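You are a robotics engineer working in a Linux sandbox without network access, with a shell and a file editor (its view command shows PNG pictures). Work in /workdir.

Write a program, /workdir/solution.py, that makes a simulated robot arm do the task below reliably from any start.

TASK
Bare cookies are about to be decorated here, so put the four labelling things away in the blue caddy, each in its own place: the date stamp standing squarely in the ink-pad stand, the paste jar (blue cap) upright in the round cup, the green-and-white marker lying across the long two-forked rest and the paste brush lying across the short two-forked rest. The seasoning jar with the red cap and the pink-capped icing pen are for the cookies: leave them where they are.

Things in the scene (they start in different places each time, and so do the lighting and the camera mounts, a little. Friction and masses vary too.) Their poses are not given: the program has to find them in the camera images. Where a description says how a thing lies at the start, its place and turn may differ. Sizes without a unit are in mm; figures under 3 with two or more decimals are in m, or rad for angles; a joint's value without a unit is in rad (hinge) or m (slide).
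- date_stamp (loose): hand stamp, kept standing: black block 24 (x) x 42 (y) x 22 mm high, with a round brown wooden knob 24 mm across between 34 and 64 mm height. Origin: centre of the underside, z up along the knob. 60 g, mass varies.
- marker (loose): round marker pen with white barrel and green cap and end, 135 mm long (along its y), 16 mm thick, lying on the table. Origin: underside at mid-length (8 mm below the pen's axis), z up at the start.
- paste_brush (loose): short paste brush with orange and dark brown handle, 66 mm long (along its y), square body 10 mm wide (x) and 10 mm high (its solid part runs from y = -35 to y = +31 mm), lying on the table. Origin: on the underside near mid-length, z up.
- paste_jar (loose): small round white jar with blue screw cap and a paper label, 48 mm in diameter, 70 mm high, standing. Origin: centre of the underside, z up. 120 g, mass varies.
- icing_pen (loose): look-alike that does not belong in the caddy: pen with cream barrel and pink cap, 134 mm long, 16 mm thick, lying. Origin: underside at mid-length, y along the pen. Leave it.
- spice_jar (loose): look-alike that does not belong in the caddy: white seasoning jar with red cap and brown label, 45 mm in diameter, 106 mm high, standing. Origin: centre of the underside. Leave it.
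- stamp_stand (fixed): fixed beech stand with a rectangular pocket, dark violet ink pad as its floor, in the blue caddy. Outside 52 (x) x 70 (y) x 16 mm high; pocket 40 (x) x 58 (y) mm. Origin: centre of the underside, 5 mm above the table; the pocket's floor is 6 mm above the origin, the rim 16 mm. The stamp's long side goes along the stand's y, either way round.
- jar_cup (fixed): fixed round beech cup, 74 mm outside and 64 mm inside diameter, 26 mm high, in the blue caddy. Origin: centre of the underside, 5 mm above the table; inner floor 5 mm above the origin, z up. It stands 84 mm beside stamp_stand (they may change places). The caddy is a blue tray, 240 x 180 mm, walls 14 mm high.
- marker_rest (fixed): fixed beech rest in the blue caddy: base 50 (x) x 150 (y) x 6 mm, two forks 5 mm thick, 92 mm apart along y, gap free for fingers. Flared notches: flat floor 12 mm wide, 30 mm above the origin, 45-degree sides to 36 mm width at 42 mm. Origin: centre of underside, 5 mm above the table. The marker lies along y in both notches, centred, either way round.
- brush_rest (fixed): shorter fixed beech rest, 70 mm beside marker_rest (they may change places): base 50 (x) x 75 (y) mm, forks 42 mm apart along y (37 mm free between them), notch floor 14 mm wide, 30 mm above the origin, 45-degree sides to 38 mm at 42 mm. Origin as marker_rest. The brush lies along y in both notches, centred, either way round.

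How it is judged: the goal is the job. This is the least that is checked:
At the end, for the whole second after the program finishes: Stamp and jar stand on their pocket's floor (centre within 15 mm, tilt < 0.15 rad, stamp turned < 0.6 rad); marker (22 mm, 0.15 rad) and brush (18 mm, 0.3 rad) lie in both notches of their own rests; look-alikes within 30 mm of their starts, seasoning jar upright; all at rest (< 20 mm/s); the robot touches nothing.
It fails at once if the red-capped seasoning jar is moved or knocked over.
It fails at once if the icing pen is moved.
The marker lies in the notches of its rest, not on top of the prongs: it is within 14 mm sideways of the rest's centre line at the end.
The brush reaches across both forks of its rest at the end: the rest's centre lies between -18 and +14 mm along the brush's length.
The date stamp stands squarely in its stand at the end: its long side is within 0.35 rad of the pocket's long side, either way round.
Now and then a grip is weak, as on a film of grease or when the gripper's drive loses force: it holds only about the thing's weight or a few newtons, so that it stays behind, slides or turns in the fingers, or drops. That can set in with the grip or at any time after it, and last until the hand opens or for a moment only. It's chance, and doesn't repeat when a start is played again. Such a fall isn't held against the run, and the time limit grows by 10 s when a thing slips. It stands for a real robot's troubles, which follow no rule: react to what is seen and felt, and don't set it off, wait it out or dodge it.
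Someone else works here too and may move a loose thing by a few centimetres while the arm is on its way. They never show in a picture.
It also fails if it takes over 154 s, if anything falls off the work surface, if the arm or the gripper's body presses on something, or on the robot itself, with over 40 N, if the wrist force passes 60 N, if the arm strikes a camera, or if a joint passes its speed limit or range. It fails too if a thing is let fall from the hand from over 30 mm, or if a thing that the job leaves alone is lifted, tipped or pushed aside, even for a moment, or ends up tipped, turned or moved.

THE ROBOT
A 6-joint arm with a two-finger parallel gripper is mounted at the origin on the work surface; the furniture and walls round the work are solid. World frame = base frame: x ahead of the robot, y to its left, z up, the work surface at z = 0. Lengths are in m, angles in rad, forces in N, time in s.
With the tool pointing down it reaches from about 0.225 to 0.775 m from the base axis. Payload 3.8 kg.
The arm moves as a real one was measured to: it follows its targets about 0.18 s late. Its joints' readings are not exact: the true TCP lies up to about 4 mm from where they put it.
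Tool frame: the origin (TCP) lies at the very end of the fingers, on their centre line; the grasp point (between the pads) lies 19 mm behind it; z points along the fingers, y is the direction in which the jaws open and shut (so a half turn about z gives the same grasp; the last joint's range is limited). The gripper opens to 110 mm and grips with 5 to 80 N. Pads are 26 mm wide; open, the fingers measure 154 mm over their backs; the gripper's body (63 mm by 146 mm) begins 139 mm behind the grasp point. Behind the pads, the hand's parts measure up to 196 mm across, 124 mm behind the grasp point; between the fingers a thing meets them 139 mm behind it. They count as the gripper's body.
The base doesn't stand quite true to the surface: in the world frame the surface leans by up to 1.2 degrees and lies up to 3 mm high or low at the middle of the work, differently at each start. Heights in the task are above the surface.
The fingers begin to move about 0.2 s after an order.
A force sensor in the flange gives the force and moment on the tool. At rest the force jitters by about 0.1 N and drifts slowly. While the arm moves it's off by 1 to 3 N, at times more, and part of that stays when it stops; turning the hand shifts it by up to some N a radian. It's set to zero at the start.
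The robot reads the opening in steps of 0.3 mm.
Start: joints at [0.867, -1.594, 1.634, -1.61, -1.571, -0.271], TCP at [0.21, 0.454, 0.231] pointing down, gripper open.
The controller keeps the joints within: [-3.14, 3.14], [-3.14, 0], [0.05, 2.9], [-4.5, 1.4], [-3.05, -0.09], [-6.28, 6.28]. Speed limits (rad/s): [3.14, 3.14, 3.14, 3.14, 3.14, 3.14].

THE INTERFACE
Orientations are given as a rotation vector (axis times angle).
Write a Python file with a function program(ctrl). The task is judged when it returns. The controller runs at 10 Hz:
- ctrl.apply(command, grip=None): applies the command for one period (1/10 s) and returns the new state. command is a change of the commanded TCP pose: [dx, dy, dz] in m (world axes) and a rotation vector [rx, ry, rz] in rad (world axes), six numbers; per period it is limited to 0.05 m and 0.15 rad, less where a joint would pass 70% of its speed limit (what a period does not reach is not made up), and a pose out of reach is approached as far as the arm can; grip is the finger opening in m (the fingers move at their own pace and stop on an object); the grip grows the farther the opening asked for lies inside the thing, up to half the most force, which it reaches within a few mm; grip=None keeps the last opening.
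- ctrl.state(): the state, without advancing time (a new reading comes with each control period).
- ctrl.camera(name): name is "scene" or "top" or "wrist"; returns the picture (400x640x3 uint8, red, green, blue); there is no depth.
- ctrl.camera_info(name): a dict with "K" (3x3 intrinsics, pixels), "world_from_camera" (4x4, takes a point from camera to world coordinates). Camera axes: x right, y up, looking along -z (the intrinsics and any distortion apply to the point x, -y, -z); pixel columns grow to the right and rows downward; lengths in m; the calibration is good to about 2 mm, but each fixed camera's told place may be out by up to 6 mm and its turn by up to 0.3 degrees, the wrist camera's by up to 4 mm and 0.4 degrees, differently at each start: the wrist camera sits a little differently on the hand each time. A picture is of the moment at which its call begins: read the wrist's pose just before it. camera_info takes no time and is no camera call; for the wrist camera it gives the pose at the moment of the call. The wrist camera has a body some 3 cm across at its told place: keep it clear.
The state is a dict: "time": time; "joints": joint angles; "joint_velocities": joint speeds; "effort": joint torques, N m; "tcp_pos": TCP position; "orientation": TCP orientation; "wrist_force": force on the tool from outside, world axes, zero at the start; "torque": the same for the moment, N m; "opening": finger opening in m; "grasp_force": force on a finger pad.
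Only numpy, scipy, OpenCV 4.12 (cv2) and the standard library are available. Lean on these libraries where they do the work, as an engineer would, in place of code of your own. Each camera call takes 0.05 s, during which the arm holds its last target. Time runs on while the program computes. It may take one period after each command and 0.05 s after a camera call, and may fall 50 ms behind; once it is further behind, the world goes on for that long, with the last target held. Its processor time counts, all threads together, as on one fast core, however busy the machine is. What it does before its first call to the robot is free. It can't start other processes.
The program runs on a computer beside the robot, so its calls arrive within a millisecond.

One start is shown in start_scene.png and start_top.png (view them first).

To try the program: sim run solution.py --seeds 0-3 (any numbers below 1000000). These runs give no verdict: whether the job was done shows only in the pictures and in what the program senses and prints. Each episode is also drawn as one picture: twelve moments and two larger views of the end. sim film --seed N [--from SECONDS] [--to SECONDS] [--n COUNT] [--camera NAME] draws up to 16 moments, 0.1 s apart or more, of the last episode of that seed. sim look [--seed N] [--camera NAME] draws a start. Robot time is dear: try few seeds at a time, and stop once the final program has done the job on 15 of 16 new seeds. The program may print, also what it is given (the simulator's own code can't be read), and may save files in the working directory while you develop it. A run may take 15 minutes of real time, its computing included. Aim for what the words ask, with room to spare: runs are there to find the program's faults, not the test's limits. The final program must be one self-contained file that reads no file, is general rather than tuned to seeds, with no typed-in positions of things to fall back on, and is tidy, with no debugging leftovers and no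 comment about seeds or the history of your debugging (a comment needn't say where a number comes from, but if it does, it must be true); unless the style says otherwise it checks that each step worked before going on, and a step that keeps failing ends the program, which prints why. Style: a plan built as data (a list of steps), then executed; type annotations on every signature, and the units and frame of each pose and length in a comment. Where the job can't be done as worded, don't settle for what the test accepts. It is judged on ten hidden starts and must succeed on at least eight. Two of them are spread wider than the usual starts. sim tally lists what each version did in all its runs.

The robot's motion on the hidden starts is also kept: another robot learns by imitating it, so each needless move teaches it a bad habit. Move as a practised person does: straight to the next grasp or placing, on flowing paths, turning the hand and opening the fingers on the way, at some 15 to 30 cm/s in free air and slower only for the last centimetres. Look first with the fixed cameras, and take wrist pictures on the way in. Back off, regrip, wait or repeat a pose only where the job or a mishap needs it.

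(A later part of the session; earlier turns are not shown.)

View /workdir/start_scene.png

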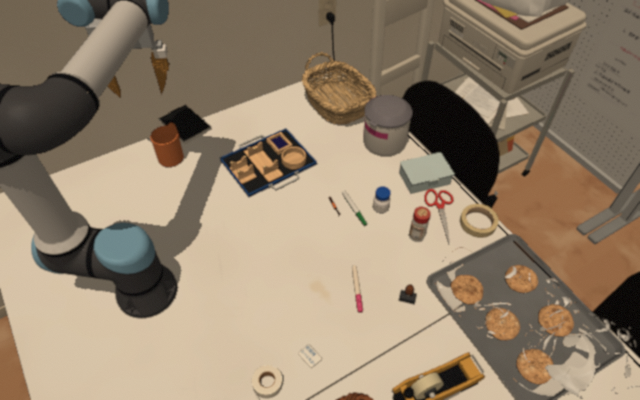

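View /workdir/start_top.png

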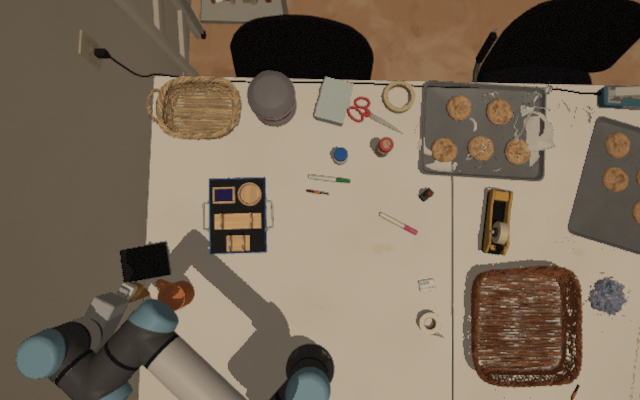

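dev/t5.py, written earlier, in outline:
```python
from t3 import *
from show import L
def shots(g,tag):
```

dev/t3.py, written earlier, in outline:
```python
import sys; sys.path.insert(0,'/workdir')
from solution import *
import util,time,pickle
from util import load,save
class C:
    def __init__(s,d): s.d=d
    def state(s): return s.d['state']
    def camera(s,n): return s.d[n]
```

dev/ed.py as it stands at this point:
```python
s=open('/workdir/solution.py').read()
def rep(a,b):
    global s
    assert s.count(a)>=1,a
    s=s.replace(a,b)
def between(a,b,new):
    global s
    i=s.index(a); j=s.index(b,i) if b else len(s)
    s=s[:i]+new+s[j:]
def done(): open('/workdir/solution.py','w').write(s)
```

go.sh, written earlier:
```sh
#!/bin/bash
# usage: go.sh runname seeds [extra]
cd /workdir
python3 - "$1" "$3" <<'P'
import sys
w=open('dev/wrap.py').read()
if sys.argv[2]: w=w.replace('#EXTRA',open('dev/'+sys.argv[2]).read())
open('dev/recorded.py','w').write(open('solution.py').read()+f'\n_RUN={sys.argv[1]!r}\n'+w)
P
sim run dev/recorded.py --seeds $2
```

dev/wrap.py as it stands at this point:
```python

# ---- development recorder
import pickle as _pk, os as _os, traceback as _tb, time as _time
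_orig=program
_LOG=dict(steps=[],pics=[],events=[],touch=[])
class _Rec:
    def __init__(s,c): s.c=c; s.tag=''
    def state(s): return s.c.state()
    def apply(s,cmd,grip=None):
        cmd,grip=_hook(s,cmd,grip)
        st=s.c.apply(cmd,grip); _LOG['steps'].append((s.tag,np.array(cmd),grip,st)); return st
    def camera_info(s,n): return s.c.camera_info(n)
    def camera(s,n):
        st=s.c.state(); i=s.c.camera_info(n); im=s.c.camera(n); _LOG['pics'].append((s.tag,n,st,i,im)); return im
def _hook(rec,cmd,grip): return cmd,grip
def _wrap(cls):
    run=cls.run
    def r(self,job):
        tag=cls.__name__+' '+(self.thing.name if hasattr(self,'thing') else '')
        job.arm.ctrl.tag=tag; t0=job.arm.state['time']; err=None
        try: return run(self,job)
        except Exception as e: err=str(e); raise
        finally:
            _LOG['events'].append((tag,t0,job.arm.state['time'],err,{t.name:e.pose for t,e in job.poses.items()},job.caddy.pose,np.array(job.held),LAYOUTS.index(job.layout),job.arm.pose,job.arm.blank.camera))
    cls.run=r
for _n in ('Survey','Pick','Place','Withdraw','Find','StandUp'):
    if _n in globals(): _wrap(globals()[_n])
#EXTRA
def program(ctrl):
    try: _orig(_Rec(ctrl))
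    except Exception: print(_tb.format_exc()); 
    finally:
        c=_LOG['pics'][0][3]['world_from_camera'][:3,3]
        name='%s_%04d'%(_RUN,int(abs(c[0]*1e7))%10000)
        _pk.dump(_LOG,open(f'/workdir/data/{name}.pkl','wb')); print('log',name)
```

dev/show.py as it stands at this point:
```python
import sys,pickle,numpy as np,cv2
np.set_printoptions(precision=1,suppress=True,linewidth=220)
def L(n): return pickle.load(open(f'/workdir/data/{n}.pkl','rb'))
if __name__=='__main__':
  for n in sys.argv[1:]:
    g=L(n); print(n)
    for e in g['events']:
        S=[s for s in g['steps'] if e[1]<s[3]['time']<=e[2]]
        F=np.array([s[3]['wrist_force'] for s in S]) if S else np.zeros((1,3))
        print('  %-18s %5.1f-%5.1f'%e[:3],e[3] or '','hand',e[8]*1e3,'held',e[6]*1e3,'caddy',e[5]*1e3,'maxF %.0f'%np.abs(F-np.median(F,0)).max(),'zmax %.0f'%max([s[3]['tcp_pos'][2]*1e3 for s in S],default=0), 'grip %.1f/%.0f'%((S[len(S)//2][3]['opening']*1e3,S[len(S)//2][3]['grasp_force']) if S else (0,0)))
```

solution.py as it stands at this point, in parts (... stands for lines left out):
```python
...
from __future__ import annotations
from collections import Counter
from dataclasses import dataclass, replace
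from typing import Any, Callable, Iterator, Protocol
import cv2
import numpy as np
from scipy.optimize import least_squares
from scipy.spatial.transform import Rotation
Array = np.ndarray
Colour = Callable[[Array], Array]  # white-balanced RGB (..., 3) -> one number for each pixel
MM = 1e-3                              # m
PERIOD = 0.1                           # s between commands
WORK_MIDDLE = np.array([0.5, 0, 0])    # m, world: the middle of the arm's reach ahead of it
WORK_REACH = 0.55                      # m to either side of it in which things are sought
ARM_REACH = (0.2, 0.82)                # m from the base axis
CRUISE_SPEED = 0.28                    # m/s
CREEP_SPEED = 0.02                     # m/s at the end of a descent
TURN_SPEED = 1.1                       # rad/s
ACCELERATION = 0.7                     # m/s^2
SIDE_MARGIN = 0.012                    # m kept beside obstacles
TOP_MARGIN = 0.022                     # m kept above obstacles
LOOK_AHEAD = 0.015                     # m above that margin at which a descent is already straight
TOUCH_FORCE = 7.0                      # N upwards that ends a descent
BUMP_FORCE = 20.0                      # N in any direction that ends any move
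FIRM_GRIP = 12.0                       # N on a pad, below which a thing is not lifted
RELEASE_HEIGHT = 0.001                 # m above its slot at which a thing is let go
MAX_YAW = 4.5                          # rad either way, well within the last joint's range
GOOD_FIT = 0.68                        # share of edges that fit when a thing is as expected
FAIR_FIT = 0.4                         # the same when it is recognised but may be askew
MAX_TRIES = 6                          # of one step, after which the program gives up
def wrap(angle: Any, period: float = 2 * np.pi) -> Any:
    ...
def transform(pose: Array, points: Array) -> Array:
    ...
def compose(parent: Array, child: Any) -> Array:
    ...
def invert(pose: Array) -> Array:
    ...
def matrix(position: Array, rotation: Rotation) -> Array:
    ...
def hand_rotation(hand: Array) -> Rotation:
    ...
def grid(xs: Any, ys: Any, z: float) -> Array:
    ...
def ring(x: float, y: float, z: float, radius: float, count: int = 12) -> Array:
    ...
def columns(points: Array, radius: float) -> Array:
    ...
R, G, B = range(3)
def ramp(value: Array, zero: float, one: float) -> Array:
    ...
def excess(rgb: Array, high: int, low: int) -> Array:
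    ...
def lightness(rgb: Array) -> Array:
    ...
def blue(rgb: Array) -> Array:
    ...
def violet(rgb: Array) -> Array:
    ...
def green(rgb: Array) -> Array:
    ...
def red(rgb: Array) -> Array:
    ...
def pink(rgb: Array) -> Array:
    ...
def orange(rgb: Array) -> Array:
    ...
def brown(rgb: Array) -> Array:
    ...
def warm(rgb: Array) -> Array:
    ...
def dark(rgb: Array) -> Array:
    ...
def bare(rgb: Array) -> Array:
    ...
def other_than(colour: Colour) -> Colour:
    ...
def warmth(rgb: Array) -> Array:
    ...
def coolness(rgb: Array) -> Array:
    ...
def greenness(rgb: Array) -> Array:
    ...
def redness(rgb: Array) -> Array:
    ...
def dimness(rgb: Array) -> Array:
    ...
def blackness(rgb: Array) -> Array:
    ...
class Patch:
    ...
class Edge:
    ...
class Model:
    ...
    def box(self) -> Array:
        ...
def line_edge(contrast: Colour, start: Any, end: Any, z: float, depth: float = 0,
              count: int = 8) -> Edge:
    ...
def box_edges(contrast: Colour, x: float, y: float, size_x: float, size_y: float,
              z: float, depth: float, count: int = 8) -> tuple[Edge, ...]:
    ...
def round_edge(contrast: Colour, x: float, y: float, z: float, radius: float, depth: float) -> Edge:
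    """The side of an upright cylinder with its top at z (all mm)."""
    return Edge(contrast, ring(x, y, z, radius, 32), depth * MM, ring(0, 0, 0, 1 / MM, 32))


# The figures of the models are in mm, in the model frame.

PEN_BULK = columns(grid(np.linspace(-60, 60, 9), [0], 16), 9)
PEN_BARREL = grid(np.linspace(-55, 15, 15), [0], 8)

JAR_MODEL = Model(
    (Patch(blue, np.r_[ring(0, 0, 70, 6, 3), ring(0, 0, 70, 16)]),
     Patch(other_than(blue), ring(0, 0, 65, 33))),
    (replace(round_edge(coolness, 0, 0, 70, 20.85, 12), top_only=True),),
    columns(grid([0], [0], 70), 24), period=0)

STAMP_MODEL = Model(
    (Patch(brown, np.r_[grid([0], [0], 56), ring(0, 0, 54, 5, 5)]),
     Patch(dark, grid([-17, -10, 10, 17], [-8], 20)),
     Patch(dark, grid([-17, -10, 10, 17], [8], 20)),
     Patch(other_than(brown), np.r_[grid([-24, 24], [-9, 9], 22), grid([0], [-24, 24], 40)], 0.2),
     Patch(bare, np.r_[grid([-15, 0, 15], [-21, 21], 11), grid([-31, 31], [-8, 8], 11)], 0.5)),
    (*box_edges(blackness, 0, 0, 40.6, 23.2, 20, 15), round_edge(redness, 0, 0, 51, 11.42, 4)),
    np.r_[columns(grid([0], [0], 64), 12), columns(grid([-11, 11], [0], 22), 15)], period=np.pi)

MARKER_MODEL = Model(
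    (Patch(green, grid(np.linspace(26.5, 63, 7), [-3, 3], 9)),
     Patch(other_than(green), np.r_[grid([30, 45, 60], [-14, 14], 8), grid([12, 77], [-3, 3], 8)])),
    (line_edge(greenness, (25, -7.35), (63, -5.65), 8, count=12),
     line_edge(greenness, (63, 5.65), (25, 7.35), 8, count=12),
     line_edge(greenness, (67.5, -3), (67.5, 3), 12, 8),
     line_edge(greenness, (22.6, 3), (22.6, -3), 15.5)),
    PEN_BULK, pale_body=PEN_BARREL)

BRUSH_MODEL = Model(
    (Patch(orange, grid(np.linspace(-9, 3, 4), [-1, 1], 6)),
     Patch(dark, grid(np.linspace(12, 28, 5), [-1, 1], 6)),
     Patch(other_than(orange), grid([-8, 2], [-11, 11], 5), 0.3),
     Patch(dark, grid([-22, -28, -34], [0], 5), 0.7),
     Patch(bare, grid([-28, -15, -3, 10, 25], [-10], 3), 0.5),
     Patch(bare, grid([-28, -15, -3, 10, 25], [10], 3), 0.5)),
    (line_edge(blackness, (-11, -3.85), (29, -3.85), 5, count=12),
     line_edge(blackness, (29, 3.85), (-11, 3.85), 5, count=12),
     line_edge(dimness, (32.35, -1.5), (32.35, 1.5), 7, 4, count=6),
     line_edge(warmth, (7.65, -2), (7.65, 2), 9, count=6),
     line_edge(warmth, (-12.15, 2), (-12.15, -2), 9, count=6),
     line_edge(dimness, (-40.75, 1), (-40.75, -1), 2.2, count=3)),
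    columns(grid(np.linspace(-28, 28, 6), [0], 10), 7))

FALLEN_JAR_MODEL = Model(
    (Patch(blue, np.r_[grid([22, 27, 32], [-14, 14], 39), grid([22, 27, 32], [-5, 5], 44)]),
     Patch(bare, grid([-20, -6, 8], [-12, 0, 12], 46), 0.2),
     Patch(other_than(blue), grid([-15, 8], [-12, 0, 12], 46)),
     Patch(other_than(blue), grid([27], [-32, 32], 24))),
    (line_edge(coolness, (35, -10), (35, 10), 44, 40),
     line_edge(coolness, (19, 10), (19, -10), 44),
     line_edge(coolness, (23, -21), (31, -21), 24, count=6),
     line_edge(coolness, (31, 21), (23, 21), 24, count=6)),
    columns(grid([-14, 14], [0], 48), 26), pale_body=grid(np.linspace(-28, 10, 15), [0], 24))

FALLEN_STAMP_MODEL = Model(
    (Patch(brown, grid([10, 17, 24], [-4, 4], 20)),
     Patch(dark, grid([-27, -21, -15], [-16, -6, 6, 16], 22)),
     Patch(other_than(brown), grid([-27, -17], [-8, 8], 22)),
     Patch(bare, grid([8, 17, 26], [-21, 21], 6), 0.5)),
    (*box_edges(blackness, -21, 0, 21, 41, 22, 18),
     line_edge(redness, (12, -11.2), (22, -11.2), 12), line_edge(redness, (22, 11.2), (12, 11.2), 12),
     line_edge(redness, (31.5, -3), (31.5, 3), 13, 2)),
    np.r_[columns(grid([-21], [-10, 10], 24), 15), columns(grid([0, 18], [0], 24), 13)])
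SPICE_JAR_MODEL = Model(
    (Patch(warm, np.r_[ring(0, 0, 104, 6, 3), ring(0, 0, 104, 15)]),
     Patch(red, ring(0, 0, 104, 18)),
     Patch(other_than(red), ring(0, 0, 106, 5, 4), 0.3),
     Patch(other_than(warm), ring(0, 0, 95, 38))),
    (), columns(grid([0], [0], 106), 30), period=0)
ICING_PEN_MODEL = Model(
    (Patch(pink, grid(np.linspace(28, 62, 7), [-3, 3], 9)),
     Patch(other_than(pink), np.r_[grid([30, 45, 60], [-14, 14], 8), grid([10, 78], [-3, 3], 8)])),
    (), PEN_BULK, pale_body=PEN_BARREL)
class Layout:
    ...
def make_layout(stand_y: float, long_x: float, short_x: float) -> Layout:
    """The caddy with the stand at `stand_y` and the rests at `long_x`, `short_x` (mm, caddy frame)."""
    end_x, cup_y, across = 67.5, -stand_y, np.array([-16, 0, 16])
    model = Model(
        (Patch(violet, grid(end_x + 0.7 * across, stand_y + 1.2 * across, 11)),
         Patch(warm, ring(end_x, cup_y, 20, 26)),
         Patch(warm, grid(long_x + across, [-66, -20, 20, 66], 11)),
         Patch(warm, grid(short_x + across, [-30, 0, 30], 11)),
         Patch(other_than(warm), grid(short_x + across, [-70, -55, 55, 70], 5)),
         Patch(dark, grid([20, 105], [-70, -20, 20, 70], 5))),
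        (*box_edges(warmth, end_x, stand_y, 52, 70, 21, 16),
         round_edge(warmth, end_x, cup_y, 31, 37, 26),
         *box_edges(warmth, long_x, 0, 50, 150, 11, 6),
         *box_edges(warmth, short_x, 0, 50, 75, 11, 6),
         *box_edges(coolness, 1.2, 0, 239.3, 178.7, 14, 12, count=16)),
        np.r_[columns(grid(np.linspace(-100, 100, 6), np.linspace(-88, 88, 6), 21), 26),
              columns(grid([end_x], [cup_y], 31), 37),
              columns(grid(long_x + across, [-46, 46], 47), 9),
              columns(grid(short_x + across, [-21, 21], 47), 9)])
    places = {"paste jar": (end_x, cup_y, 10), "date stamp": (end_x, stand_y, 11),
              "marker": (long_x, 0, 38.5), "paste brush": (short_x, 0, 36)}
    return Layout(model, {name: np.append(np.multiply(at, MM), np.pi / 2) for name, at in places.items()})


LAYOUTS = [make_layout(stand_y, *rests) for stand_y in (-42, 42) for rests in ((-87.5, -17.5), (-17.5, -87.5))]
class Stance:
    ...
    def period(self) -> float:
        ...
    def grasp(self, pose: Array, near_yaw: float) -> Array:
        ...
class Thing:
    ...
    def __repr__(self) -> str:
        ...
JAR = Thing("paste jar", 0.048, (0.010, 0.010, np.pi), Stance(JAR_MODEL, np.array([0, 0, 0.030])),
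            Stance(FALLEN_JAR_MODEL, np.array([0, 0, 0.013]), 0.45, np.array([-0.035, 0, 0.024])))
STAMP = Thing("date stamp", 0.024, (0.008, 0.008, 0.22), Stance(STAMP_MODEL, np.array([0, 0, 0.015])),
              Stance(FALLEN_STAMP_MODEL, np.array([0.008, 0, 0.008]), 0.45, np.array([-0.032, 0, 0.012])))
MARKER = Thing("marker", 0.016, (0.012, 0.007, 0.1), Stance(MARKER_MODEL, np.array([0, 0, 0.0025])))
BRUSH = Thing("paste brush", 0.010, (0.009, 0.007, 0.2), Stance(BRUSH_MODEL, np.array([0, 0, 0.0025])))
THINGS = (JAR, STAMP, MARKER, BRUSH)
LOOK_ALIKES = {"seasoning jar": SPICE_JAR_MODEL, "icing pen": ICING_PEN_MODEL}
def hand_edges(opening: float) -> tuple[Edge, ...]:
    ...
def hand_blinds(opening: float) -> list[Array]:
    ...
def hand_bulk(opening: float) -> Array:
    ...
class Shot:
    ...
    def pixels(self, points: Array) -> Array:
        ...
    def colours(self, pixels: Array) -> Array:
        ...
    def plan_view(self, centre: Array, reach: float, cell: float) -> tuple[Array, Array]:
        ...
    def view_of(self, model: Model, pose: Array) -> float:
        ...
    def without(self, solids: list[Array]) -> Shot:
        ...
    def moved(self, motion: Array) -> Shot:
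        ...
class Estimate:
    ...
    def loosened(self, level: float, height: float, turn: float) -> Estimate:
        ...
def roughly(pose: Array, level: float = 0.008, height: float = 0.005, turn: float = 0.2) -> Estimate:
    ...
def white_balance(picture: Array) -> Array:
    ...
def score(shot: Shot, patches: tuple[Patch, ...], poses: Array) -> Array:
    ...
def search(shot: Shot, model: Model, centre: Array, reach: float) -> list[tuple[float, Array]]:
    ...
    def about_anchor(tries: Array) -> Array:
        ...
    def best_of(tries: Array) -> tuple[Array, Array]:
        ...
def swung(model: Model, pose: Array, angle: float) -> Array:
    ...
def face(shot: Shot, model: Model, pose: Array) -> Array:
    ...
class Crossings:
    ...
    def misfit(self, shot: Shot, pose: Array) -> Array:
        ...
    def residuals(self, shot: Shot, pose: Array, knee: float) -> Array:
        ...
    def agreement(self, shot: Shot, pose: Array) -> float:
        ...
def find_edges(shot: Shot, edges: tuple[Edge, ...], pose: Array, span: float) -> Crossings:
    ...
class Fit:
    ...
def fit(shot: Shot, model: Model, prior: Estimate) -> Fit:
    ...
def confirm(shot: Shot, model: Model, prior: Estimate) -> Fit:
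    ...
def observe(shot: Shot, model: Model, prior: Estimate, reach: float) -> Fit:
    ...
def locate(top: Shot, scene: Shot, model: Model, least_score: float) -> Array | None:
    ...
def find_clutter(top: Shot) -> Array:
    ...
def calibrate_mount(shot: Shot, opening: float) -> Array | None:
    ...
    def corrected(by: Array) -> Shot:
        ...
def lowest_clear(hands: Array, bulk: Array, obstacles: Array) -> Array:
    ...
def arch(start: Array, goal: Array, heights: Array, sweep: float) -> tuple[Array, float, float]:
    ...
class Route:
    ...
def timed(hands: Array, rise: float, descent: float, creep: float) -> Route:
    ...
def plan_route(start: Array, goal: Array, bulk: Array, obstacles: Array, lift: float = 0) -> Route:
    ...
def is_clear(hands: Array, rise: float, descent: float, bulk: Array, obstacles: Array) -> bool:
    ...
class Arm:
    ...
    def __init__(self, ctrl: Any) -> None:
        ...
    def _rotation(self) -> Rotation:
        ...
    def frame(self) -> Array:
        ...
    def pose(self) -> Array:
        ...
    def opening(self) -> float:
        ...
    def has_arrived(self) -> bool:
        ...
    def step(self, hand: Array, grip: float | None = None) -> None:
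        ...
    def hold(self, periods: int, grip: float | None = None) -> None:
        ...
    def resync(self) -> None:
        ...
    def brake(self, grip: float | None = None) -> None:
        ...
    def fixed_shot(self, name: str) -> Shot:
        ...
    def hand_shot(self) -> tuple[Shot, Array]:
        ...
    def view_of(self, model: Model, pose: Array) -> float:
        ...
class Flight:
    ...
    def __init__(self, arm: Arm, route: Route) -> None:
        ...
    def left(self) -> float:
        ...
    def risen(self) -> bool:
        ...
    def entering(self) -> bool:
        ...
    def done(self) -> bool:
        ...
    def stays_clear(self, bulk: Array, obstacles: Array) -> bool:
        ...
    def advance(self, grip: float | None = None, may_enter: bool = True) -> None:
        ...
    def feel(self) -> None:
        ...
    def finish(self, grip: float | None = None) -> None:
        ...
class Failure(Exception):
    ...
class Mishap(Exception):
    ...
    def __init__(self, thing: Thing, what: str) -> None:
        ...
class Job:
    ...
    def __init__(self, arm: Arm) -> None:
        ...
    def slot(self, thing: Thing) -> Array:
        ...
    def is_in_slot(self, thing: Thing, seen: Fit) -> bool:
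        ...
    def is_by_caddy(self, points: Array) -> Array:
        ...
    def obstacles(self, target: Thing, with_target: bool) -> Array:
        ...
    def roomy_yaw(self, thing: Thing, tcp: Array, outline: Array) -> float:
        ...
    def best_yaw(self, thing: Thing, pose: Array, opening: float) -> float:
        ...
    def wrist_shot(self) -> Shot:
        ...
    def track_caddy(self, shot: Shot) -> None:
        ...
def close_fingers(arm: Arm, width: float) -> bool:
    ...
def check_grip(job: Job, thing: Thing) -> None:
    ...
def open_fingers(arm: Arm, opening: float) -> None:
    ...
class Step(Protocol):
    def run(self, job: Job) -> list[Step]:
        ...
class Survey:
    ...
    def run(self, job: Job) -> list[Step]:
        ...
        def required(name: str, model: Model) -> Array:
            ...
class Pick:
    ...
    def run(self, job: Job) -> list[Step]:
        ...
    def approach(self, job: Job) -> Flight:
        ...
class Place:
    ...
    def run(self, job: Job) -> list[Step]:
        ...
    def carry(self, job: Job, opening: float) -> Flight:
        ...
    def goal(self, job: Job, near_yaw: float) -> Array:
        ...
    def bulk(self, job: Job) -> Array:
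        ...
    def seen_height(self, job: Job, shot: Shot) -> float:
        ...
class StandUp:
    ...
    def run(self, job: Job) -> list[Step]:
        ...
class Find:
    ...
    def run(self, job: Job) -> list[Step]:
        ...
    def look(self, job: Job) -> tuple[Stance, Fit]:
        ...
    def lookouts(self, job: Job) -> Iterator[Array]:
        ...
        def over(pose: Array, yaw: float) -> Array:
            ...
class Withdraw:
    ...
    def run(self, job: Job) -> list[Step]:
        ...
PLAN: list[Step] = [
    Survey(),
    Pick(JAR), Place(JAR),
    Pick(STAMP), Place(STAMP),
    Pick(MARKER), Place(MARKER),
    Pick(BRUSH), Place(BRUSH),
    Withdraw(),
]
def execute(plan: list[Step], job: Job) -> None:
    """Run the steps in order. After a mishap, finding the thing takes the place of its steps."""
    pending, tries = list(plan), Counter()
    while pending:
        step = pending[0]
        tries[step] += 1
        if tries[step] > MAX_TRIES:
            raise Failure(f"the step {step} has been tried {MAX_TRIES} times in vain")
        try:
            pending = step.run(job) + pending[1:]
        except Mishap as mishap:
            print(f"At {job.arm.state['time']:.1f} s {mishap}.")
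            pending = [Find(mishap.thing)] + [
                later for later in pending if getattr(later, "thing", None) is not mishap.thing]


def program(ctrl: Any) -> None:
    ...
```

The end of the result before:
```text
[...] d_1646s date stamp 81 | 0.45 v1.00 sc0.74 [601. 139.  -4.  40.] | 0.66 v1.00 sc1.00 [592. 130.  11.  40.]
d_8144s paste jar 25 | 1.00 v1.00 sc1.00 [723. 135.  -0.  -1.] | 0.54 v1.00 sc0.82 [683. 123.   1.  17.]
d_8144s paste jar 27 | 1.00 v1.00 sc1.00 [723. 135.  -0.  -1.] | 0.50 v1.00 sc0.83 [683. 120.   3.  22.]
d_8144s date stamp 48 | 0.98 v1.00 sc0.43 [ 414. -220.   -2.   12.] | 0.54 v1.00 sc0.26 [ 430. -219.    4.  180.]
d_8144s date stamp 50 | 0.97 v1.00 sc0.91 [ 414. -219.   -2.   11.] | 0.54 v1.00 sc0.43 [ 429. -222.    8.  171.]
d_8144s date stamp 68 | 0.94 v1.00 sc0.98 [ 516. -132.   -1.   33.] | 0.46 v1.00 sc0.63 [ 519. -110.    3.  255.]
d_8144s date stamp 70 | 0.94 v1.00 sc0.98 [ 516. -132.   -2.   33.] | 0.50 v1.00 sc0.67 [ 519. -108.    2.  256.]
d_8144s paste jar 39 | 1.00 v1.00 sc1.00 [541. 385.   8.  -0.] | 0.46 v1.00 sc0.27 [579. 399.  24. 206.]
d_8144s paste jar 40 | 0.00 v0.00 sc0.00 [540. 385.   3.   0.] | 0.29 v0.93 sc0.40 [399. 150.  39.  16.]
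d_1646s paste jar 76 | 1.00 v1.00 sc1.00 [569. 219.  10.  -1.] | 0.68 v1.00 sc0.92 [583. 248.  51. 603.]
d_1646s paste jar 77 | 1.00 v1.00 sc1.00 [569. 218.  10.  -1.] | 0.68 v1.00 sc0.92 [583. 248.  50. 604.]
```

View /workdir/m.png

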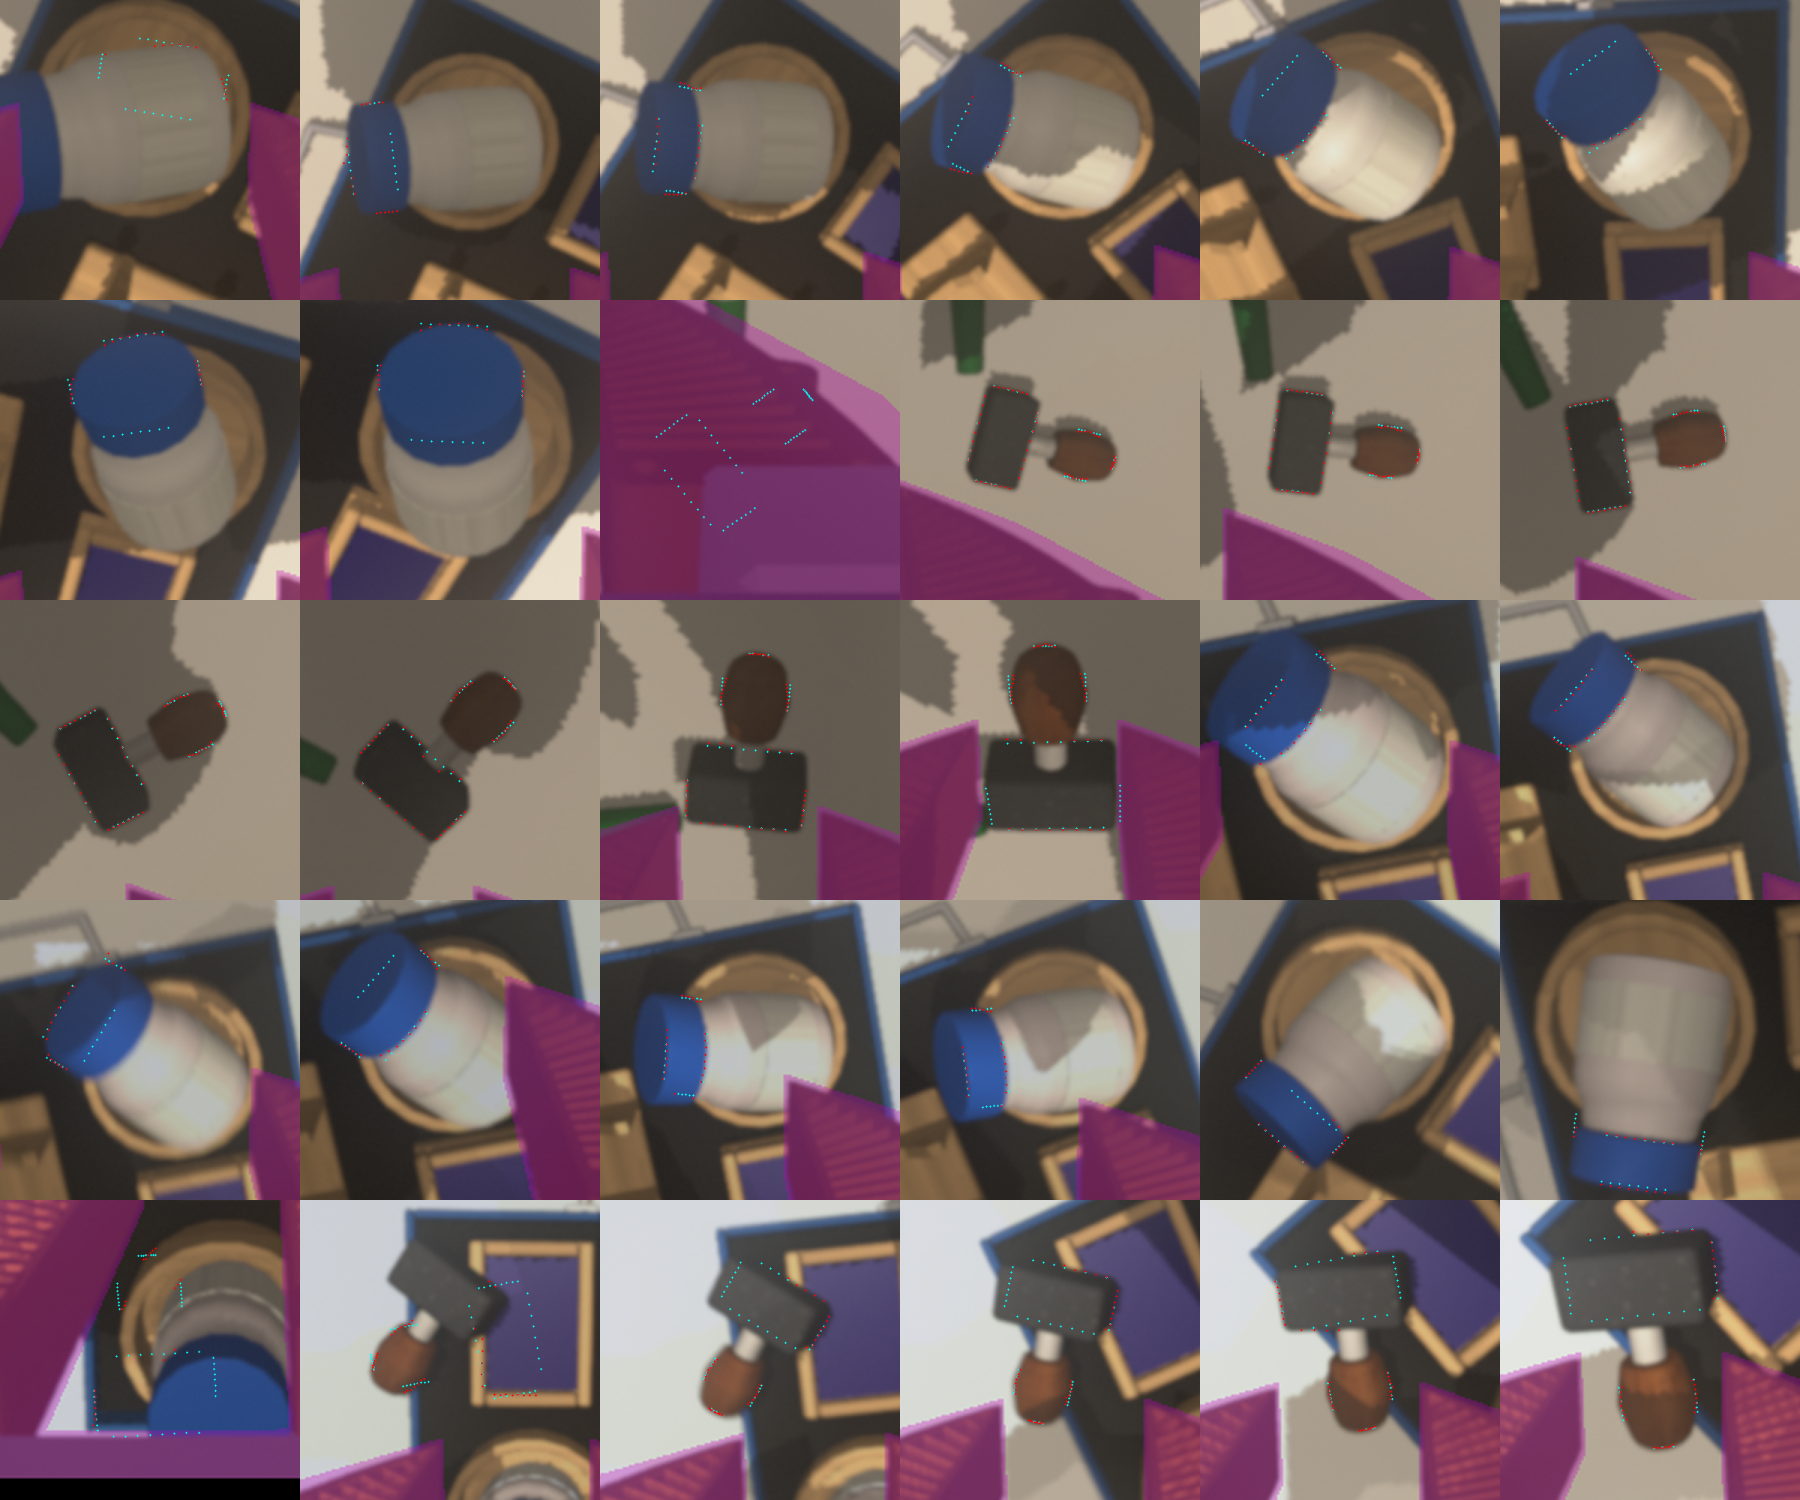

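```bash
cd /workdir/dev && cat > t17.py <<'E'
import sys; names=['c_0030','c_4721','c_7928','c_8257','c_9286','c_9502']; sys.argv=['x']
from t5 import *
src=open('t15.py').read(); exec(src[src.index('def plane'):src.index('G=[')])
np.set_printoptions(precision=2)
G=[(n,L(n)) for n in names]
def test(th,m):
    Z=[];A=[]
    for n,g in G:
        tag='Pick '+th.name; e=[e for e in g['events'] if e[0]==tag][0]; z,sz=plane(g)(e[4][th.name]); est=roughly(e[4][th.name]*(1,1,0,1))
        for sh,s,im in shots(g,tag):
            if s['time']>e[2]: continue
            r=observe(sh,m,est.loosened(.0015,.0007,.02),.09)
            if r.agreement>.4: est=r.estimate; a=r.agreement
        Z.append((est.pose[2]-z)*1e3);A.append(a)
    return np.array(Z),np.mean(Z).round(2),np.array(A)
for sx,sy,zt,d,zk,rk in [(40.6,23.2,20,15,51,11.42),(40.6,23.2,20,15,49,11.42),(40.3,23,20,17,49,11.3),(40.6,23.2,18,15,49,11.42),(40.6,23.4,18,16,48,11.42)]:
    m=replace(STAMP_MODEL,edges=(*box_edges(blackness,0,0,sx,sy,zt,d),round_edge(redness,0,0,zk,rk,4))); print(sx,sy,zt,d,zk,rk,*test(STAMP,m))
for r in (20.85,20.6): print(r,*test(JAR,replace(JAR_MODEL,edges=(replace(round_edge(coolness,0,0,70,r,12),top_only=True),))))
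print(G[0][1]['events'][0][9])
E
python3 t17.py; cat > t18.py <<'E'
from t3 import *
import sol_v7 as old
sys.modules['sol_v7']=old
for k in range(20):
    d=load(k); j=Job(Arm(C(d))); t=time.process_time(); Survey().run(j); t=time.process_time()-t
    top,scene=j.arm.fixed_shot('top'),j.arm.fixed_shot('scene')
    out=[]
    for nm,m,p in [(th.name,th.upright.model,j.poses[th].pose) for th in THINGS]+[(n,m,j.look_alikes[m]) for n,m in LOOK_ALIKES.items()]:
        rk=[]
        for v,q in search(top,m,WORK_MIDDLE,WORK_REACH)[:3]:
            s=search(scene,m,q,.025); rk.append((v*(.4+.6*(s[0][0] if s else 0)),q))
        rk.sort(key=lambda a:-a[0]); far=[v for v,q in rk if np.linalg.norm(q[:2]-rk[0][1][:2])>.09]
        out.append('%s %.2f/%.2f'%(nm[-5:],rk[0][0],far[0] if far else 0))
    print(k,'%.2f'%t,*out)
E
python3 t18.py
```

```text
40.6 23.2 20 15 51 11.42 [-3.77 -3.35 -2.37 -2.18 -2.04 -3.46] -2.86 [0.84 0.83 0.88 0.81 0.83 0.75]
40.6 23.2 20 15 49 11.42 [-1.43 -0.88 -0.24 -1.16  0.73 -0.65] -0.61 [0.86 0.83 0.92 0.83 0.83 0.78]
40.3 23 20 17 49 11.3 [-1.25 -0.64 -0.2  -0.68  0.89 -0.27] -0.36 [0.86 0.83 0.94 0.83 0.84 0.78]
40.6 23.2 18 15 49 11.42 [-1.81 -1.47 -0.42 -0.2  -0.09 -1.6 ] -0.93 [0.84 0.83 0.88 0.83 0.83 0.77]
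40.6 23.4 18 16 48 11.42 [-1.71 -0.94 -0.27 -0.39  0.51 -1.09] -0.65 [0.83 0.83 0.91 0.83 0.83 0.8 ]
20.85 [-0.51 -2.81 -2.99 -1.87 -2.6   1.28] -1.58 [1. 1. 1. 1. 1. 1.]
20.6 [ 1.43 -0.28 -0.73  0.3  -0.23  3.33] 0.64 [1. 1. 1. 1. 1. 1.]
[[ 0.    0.98  0.2   0.06]
 [-1.   -0.    0.   -0.01]
 [ 0.   -0.2   0.98  0.22]
 [ 0.    0.    0.    1.  ]]
0 0.35 e jar 0.92/0.13 stamp 0.97/0.49 arker 1.00/0.00 brush 1.00/0.44 g jar 0.99/0.11 g pen 1.00/0.19
1 0.39 e jar 1.00/0.14 stamp 0.95/0.57 arker 1.00/0.00 brush 0.97/0.27 g jar 0.97/0.13 g pen 1.00/0.19
2 0.35 e jar 1.00/0.15 stamp 0.97/0.46 arker 1.00/0.00 brush 0.99/0.47 g jar 1.00/0.09 g pen 1.00/0.19
3 0.47 e jar 0.88/0.12 stamp 0.89/0.49 arker 1.00/0.00 brush 0.97/0.52 g jar 1.00/0.14 g pen 1.00/0.19
4 0.52 e jar 1.00/0.10 stamp 0.97/0.29 arker 1.00/0.00 brush 0.93/0.25 g jar 0.84/0.16 g pen 1.00/0.14
5 0.53 e jar 0.79/0.08 stamp 0.97/0.33 arker 1.00/0.00 brush 0.94/0.26 g jar 0.87/0.11 g pen 1.00/0.16
6 0.52 e jar 1.00/0.04 stamp 0.97/0.39 arker 1.00/0.00 brush 0.76/0.26 g jar 0.91/0.19 g pen 0.98/0.00
7 0.45 e jar 0.84/0.09 stamp 0.97/0.39 arker 1.00/0.00 brush 0.97/0.39 g jar 0.93/0.13 g pen 1.00/0.17
8 0.54 e jar 0.88/0.10 stamp 0.97/0.30 arker 1.00/0.00 brush 0.91/0.48 g jar 0.83/0.14 g pen 1.00/0.19
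9 0.53 e jar 1.00/0.08 stamp 0.97/0.26 arker 1.00/0.00 brush 0.88/0.34 g jar 0.88/0.17 g pen 1.00/0.15
10 0.53 e jar 1.00/0.14 stamp 0.93/0.48 arker 0.99/0.00 brush 0.88/0.26 g jar 0.99/0.16 g pen 1.00/0.14
11 0.59 e jar 0.78/0.16 stamp 0.92/0.54 arker 1.00/0.00 brush 1.00/0.57 g jar 1.00/0.16 g pen 1.00/0.21
12 0.41 e jar 0.89/0.09 stamp 0.92/0.48 arker 1.00/0.00 brush 0.91/0.42 g jar 0.92/0.23 g pen 1.00/0.18
13 0.58 e jar 0.77/0.13 stamp 0.89/0.22 arker 1.00/0.00 brush 0.97/0.23 g jar 0.99/0.15 g pen 1.00/0.10
14 0.66 e jar 1.00/0.13 stamp 0.93/0.45 arker 0.99/0.00 brush 0.93/0.37 g jar 0.95/0.18 g pen 1.00/0.23
15 0.65 e jar 1.00/0.00 stamp 0.84/0.39 arker 1.00/0.00 brush 0.79/0.24 g jar 0.75/0.15 g pen 0.92/0.00
16 0.61 e jar 1.00/0.00 stamp 0.97/0.28 arker 1.00/0.00 brush 0.85/0.25 g jar 0.87/0.23 g pen 1.00/0.00
17 0.62 e jar 1.00/0.17 stamp 0.97/0.43 arker 1.00/0.00 brush 0.96/0.45 g jar 0.62/0.12 g pen 1.00/0.17
18 0.58 e jar 0.83/0.14 stamp 0.97/0.25 arker 1.00/0.00 brush 0.97/0.38 g jar 0.96/0.10 g pen 1.00/0.21
19 0.58 e jar 0.95/0.08 stamp 1.00/0.48 arker 1.00/0.00 brush 0.94/0.27 g jar 0.82/0.13 g pen 1.00/0.11
```

```bash
cd /workdir/dev && cat > e21.py <<'E'
from ed import *
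rep('box_edges(blackness, 0, 0, 40.6, 23.2, 20, 15), round_edge(redness, 0, 0, 51, 11.42, 4)','box_edges(blackness, 0, 0, 40.3, 23, 20, 17), round_edge(redness, 0, 0, 49, 11.3, 4)')
rep('70, 20.85, 12','70, 20.7, 12')
between('''    (*box_edges(blackness, -21, 0, 21, 41, 22, 18),''','''    np.r_[columns(grid([-21]''','''    (*box_edges(blackness, -20.7, 0, 20.4, 40, 21, 18),
     line_edge(redness, (12, -10.8), (22, -10.8), 11),
     line_edge(redness, (22, 10.8), (12, 10.8), 11),
     line_edge(redness, (30.8, -3), (30.8, 3), 12, 2)),
''')
between('''    pending, tries = list(plan)''','''def program''','''    pending, tries, trouble = list(plan), Counter(), "it has no effect"
    while pending:
        step = pending[0]
        tries[step] += 1
        if tries[step] > MAX_TRIES:
            raise Failure(f"{step} was tried {MAX_TRIES} times in vain; last trouble: {trouble}")
        try:
            pending = step.run(job) + pending[1:]
        except Mishap as mishap:
            trouble = str(mishap)
            print(f"At {job.arm.state['time']:.1f} s {trouble}.")
            pending = [Find(mishap.thing)] + [
                later for later in pending if getattr(later, "thing", None) is not mishap.thing]


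''')
rep('''list(plan), Counter(), "it has no effect"''','''list(plan), Counter(), "none"''')
done()
E
python3 e21.py; python3 t16.py | grep stamp | head -8; python3 - <<'E'
s=open('wrap.py').read()
s=s.replace("_pk.dump(_LOG,open","_LOG['pics']=[(*p[:4],cv2.imencode('.png',p[4])[1]) for p in _LOG['pics']]; _pk.dump(_LOG['pics'][100:],open(f'/workdir/data/{name}.more','wb')); _LOG['pics']=_LOG['pics'][:100]\n        _pk.dump(_LOG,open")
s=s.replace("    finally:\n        c=_LOG","    finally:\n        c=_LOG")
open('wrap.py','w').write(s)
s=open('show.py').read()
s=s.replace("def L(n): return pickle.load(open(f'/workdir/data/{n}.pkl','rb'))","""def L(n):
    import os
    g=pickle.load(open(f'/workdir/data/{n}.pkl','rb'))
    if os.path.exists(f'/workdir/data/{n}.more'):
        g['pics']+=pickle.load(open(f'/workdir/data/{n}.more','rb')); g['pics']=[(*p[:4],cv2.imdecode(p[4],1)) for p in g['pics']]
    return g""")
open('show.py','w').write(s)
E
cat > t19.py <<'E'
from t5 import *
np.set_printoptions(precision=0)
for th in THINGS:
  for n in sys.argv[1:]:
    g=L(n); tag='Place '+th.name; e=[e for e in g['events'] if e[0]==tag][-1]; sh,s,im=shots(g,tag)[-1]
    exp=roughly(compose(e[8],e[6]),.004,.002,.05); r=confirm(sh,th.upright.model,exp); slot=compose(e[5],LAYOUTS[e[7]].slots[th.name])
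    d=compose(invert(slot),r.estimate.pose); d[3]=wrap(d[3],np.pi)
    m=th.upright.model
    w=shots(g,'Withdraw ')[-1][0]; f=fit(w,m,r.estimate.loosened(.003,.003,.05))
    print(th.name,n,'agree %.2f view %.2f score %.2f'%(r.agreement,r.in_view,score(sh,tuple(p for p in m.patches if p.floor==0),r.estimate.pose)),d*1e3,'| end view %.2f agree %.2f'%(f.in_view,f.agreement))
E
python3 t19.py b_9764 b_8355 b_6011 b_8257 c_8257 c_4721 c_7928 c_9502 c_0030 c_9286
```

```text
d_8144s date stamp 56 | 0.00 v0.00 sc0.00 [ 500. -100.    0.    0.] | 0.00 v0.00 sc0.00 [ 500. -100.    0.    0.]
d_8144s date stamp 57 | 0.41 v1.00 sc0.34 [ 518. -133.   -1.  116.] | 1.00 v1.00 sc1.00 [ 512. -131.    2.  309.]
d_8144s date stamp 59 | 0.00 v1.00 sc0.00 [ 500. -108.    7.   10.] | 1.00 v1.00 sc1.00 [ 513. -131.    1.  309.]
d_8144s date stamp 60 | 0.00 v1.00 sc0.00 [ 500. -113.    7.   36.] | 1.00 v1.00 sc1.00 [ 513. -130.    2.  309.]
d_8144s date stamp 61 | 0.50 v1.00 sc0.34 [ 532. -137.    0.   54.] | 1.00 v1.00 sc0.46 [ 514. -131.    3.  309.]
d_8144s date stamp 62 | 0.38 v1.00 sc0.45 [ 536. -142.    3.   23.] | 0.95 v1.00 sc0.61 [ 514. -131.    2.  309.]
d_8144s date stamp 64 | 0.25 v1.00 sc0.39 [ 535. -158.   -7.  132.] | 0.95 v1.00 sc0.65 [ 515. -133.    4.  309.]
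d_8144s date stamp 65 | 0.27 v1.00 sc0.46 [ 538. -161.   -2.  128.] | 0.70 v0.86 sc0.90 [ 516. -135.    4.  311.]
paste jar b_9764 agree 1.00 view 1.00 score 1.00 [   1.   -0.    4. -314.] | end view 1.00 agree 1.00
paste jar b_8355 agree 0.95 view 1.00 score 0.94 [   1.   -0.    2. -358.] | end view 1.00 agree 1.00
paste jar b_6011 agree 1.00 view 1.00 score 1.00 [   1.   -0.    5. -285.] | end view 1.00 agree 1.00
paste jar b_8257 agree 1.00 view 1.00 score 1.00 [   3.   -1.    3. -574.] | end view 1.00 agree 1.00
paste jar c_8257 agree 1.00 view 1.00 score 1.00 [   1.    1.    3. -567.] | end view 1.00 agree 1.00
paste jar c_4721 agree 1.00 view 1.00 score 1.00 [    0.    -0.     3. -1087.] | end view 0.69 agree 1.00
paste jar c_7928 agree 1.00 view 1.00 score 1.00 [   1.    0.    3. -250.] | end view 1.00 agree 1.00
paste jar c_9502 agree 1.00 view 1.00 score 1.00 [   1.   -0.    4. -189.] | end view 0.31 agree 1.00
paste jar c_0030 agree 1.00 view 1.00 score 1.00 [   1.    0.    3. -522.] | end view 1.00 agree 0.94
paste jar c_9286 agree 0.95 view 1.00 score 1.00 [   1.   -0.    3. -301.] | end view 1.00 agree 1.00
date stamp b_9764 agree 0.83 view 1.00 score 1.00 [ 2. -1.  8. -0.] | end view 1.00 agree 0.78
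date stamp b_8355 agree 0.84 view 1.00 score 1.00 [-2.  0.  7. -9.] | end view 0.83 agree 0.62
date stamp b_6011 agree 0.84 view 1.00 score 1.00 [  2.  -1.   9. -18.] | end view 0.30 agree 0.94
date stamp b_8257 agree 0.56 view 1.00 score 0.43 [ -0.  -0.  10. -23.] | end view 0.16 agree 1.00
date stamp c_8257 agree 0.83 view 1.00 score 1.00 [ 2.  0.  5. 15.] | end view 0.36 agree 0.96
date stamp c_4721 agree 0.83 view 1.00 score 1.00 [ -2.   1.   7. -16.] | end view 1.00 agree 0.58
date stamp c_7928 agree 0.83 view 1.00 score 1.00 [-1. -1.  7. 12.] | end view 0.39 agree 0.62
date stamp c_9502 agree 0.81 view 1.00 score 1.00 [ 4. -1.  8.  0.] | end view 1.00 agree 0.77
date stamp c_0030 agree 0.81 view 1.00 score 1.00 [-0.  0.  5.  5.] | end view 1.00 agree 0.59
date stamp c_9286 agree 0.81 view 1.00 score 1.00 [  -1.    1.    5. -114.] | end view 1.00 agree 0.73
marker b_9764 agree 1.00 view 0.80 score 1.00 [ 2. -0.  1.  2.] | end view 0.12 agree 1.00
marker b_8355 agree 1.00 view 1.00 score 1.00 [  0.  -1.  -1. -10.] | end view 1.00 agree 1.00
marker b_6011 agree 1.00 view 1.00 score 1.00 [ 0. -0. -1. -3.] | end view 1.00 agree 1.00
marker b_8257 agree 1.00 view 1.00 score 1.00 [ 0. -0.  3. -1.] | end view 0.00 agree 0.00
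marker c_8257 agree 1.00 view 1.00 score 1.00 [ 1. -1.  1. -3.] | end view 0.00 agree 0.00
marker c_4721 agree 1.00 view 1.00 score 1.00 [ 0. -0.  0. -2.] | end view 0.00 agree 0.00
marker c_7928 agree 1.00 view 1.00 score 1.00 [ 0. -0.  2.  1.] | end view 0.00 agree 0.00
marker c_9502 agree 1.00 view 1.00 score 1.00 [ 2.  1. -0.  3.] | end view 0.00 agree 0.00
marker c_0030 agree 1.00 view 1.00 score 1.00 [ 0.  0. -1. -1.] | end view 1.00 agree 1.00
marker c_9286 agree 1.00 view 1.00 score 1.00 [ 0. -0.  1. -3.] | end view 1.00 agree 1.00
paste brush b_9764 agree 0.84 view 1.00 score 1.00 [ 1. -1.  2. 21.] | end view 1.00 agree 0.93
paste brush b_8355 agree 0.93 view 1.00 score 1.00 [-0. -0.  4.  1.] | end view 1.00 agree 0.91
paste brush b_6011 agree 0.87 view 1.00 score 1.00 [ -1.  -0.  -0. -14.] | end view 1.00 agree 0.84
paste brush b_8257 agree 0.89 view 1.00 score 1.00 [ 0. -0.  2. 13.] | end view 1.00 agree 0.93
paste brush c_8257 agree 0.89 view 1.00 score 1.00 [ 0. -1.  1. 11.] | end view 1.00 agree 0.93
paste brush c_4721 agree 0.82 view 1.00 score 1.00 [  0.  -1.   2. -21.] | end view 1.00 agree 0.93
paste brush c_7928 agree 0.91 view 1.00 score 1.00 [ 0. -1.  2.  5.] | end view 1.00 agree 0.93
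paste brush c_9502 agree 0.93 view 1.00 score 1.00 [ 0. -0.  1.  9.] | end view 1.00 agree 0.93
paste brush c_0030 agree 0.87 view 1.00 score 1.00 [ 1. -0.  1. -3.] | end view 1.00 agree 0.84
paste brush c_9286 agree 0.76 view 1.00 score 1.00 [ 0. -0.  3. 19.] | end view 1.00 agree 0.78
```

```bash
cd /workdir/dev && python3 - <<'E'
from ed import *
rep('(end_x, cup_y, 10), "date stamp": (end_x, stand_y, 11)','(end_x, cup_y, 12.5), "date stamp": (end_x, stand_y, 14)')
rep('(short_x, 0, 36)','(short_x, 0, 37)')
done()
E
./go.sh e 16-18; cat peaks.py
```

```text
seed 16: ran (35.58 s, 0.43 s of it while the program computed)
  peaks (forces smoothed over 0.04 s; joint_speed as a share of its limit): {'wrist_N': 23.83, 'joint_speed': 0.4}; upsets: ['date_stamp was moved 20 mm at 10.0 s']
  printed:
    All four things are in their places.
    log e_1284
seed 17: ran (35.89 s, 0.49 s of it while the program computed)
  peaks (forces smoothed over 0.04 s; joint_speed as a share of its limit): {'wrist_N': 2.51, 'joint_speed': 0.33}
  printed:
    All four things are in their places.
    log e_1891
seed 18: ran (39.44 s, 0.64 s of it while the program computed)
  peaks (forces smoothed over 0.04 s; joint_speed as a share of its limit): {'wrist_N': 14.68, 'joint_speed': 0.48}; upsets: ['date_stamp was moved 35 mm at 4.5 s']
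  printed:
    At 6.1 s the paste jar stayed behind in a weak grip.
    At 22.7 s the marker slipped out of the fingers.
    All four things are in their places.
    log e_2260
seed 16 drawn, picture: /workdir/pics/film_43_16.png
seed 17 drawn, picture: /workdir/pics/film_43_17.png
seed 18 drawn, picture: /workdir/pics/film_43_18.png
3 run
from show import *
for n in sys.argv[1:]:
    g=L(n); print(n)
    for e in g['events']:
        S=[s for s in g['steps'] if e[1]<s[3]['time']<=e[2]+.06]
        if len(S)<12: continue
        F=np.array([s[3]['wrist_force'] for s in S]); d=np.linalg.norm(F-np.median(F[-20:],0),axis=1)
        if d.max()>6: print('   ',e[0],'t %.1f'%S[d.argmax()][3]['time'],'held %.1f'%(e[6][2]*1e3),'caddy z %.1f'%(e[5][2]*1e3),'thing z %.1f'%(e[4][e[0].split(' ',1)[1]][2]*1e3),' '.join('%.1f/%.0f'%(s[3]['tcp_pos'][2]*1e3,x) for s,x in list(zip(S,d))[max(0,d.argmax()-3):d.argmax()+3]), 'grip',S[len(S)//2][3]['grasp_force'].__round__())
```

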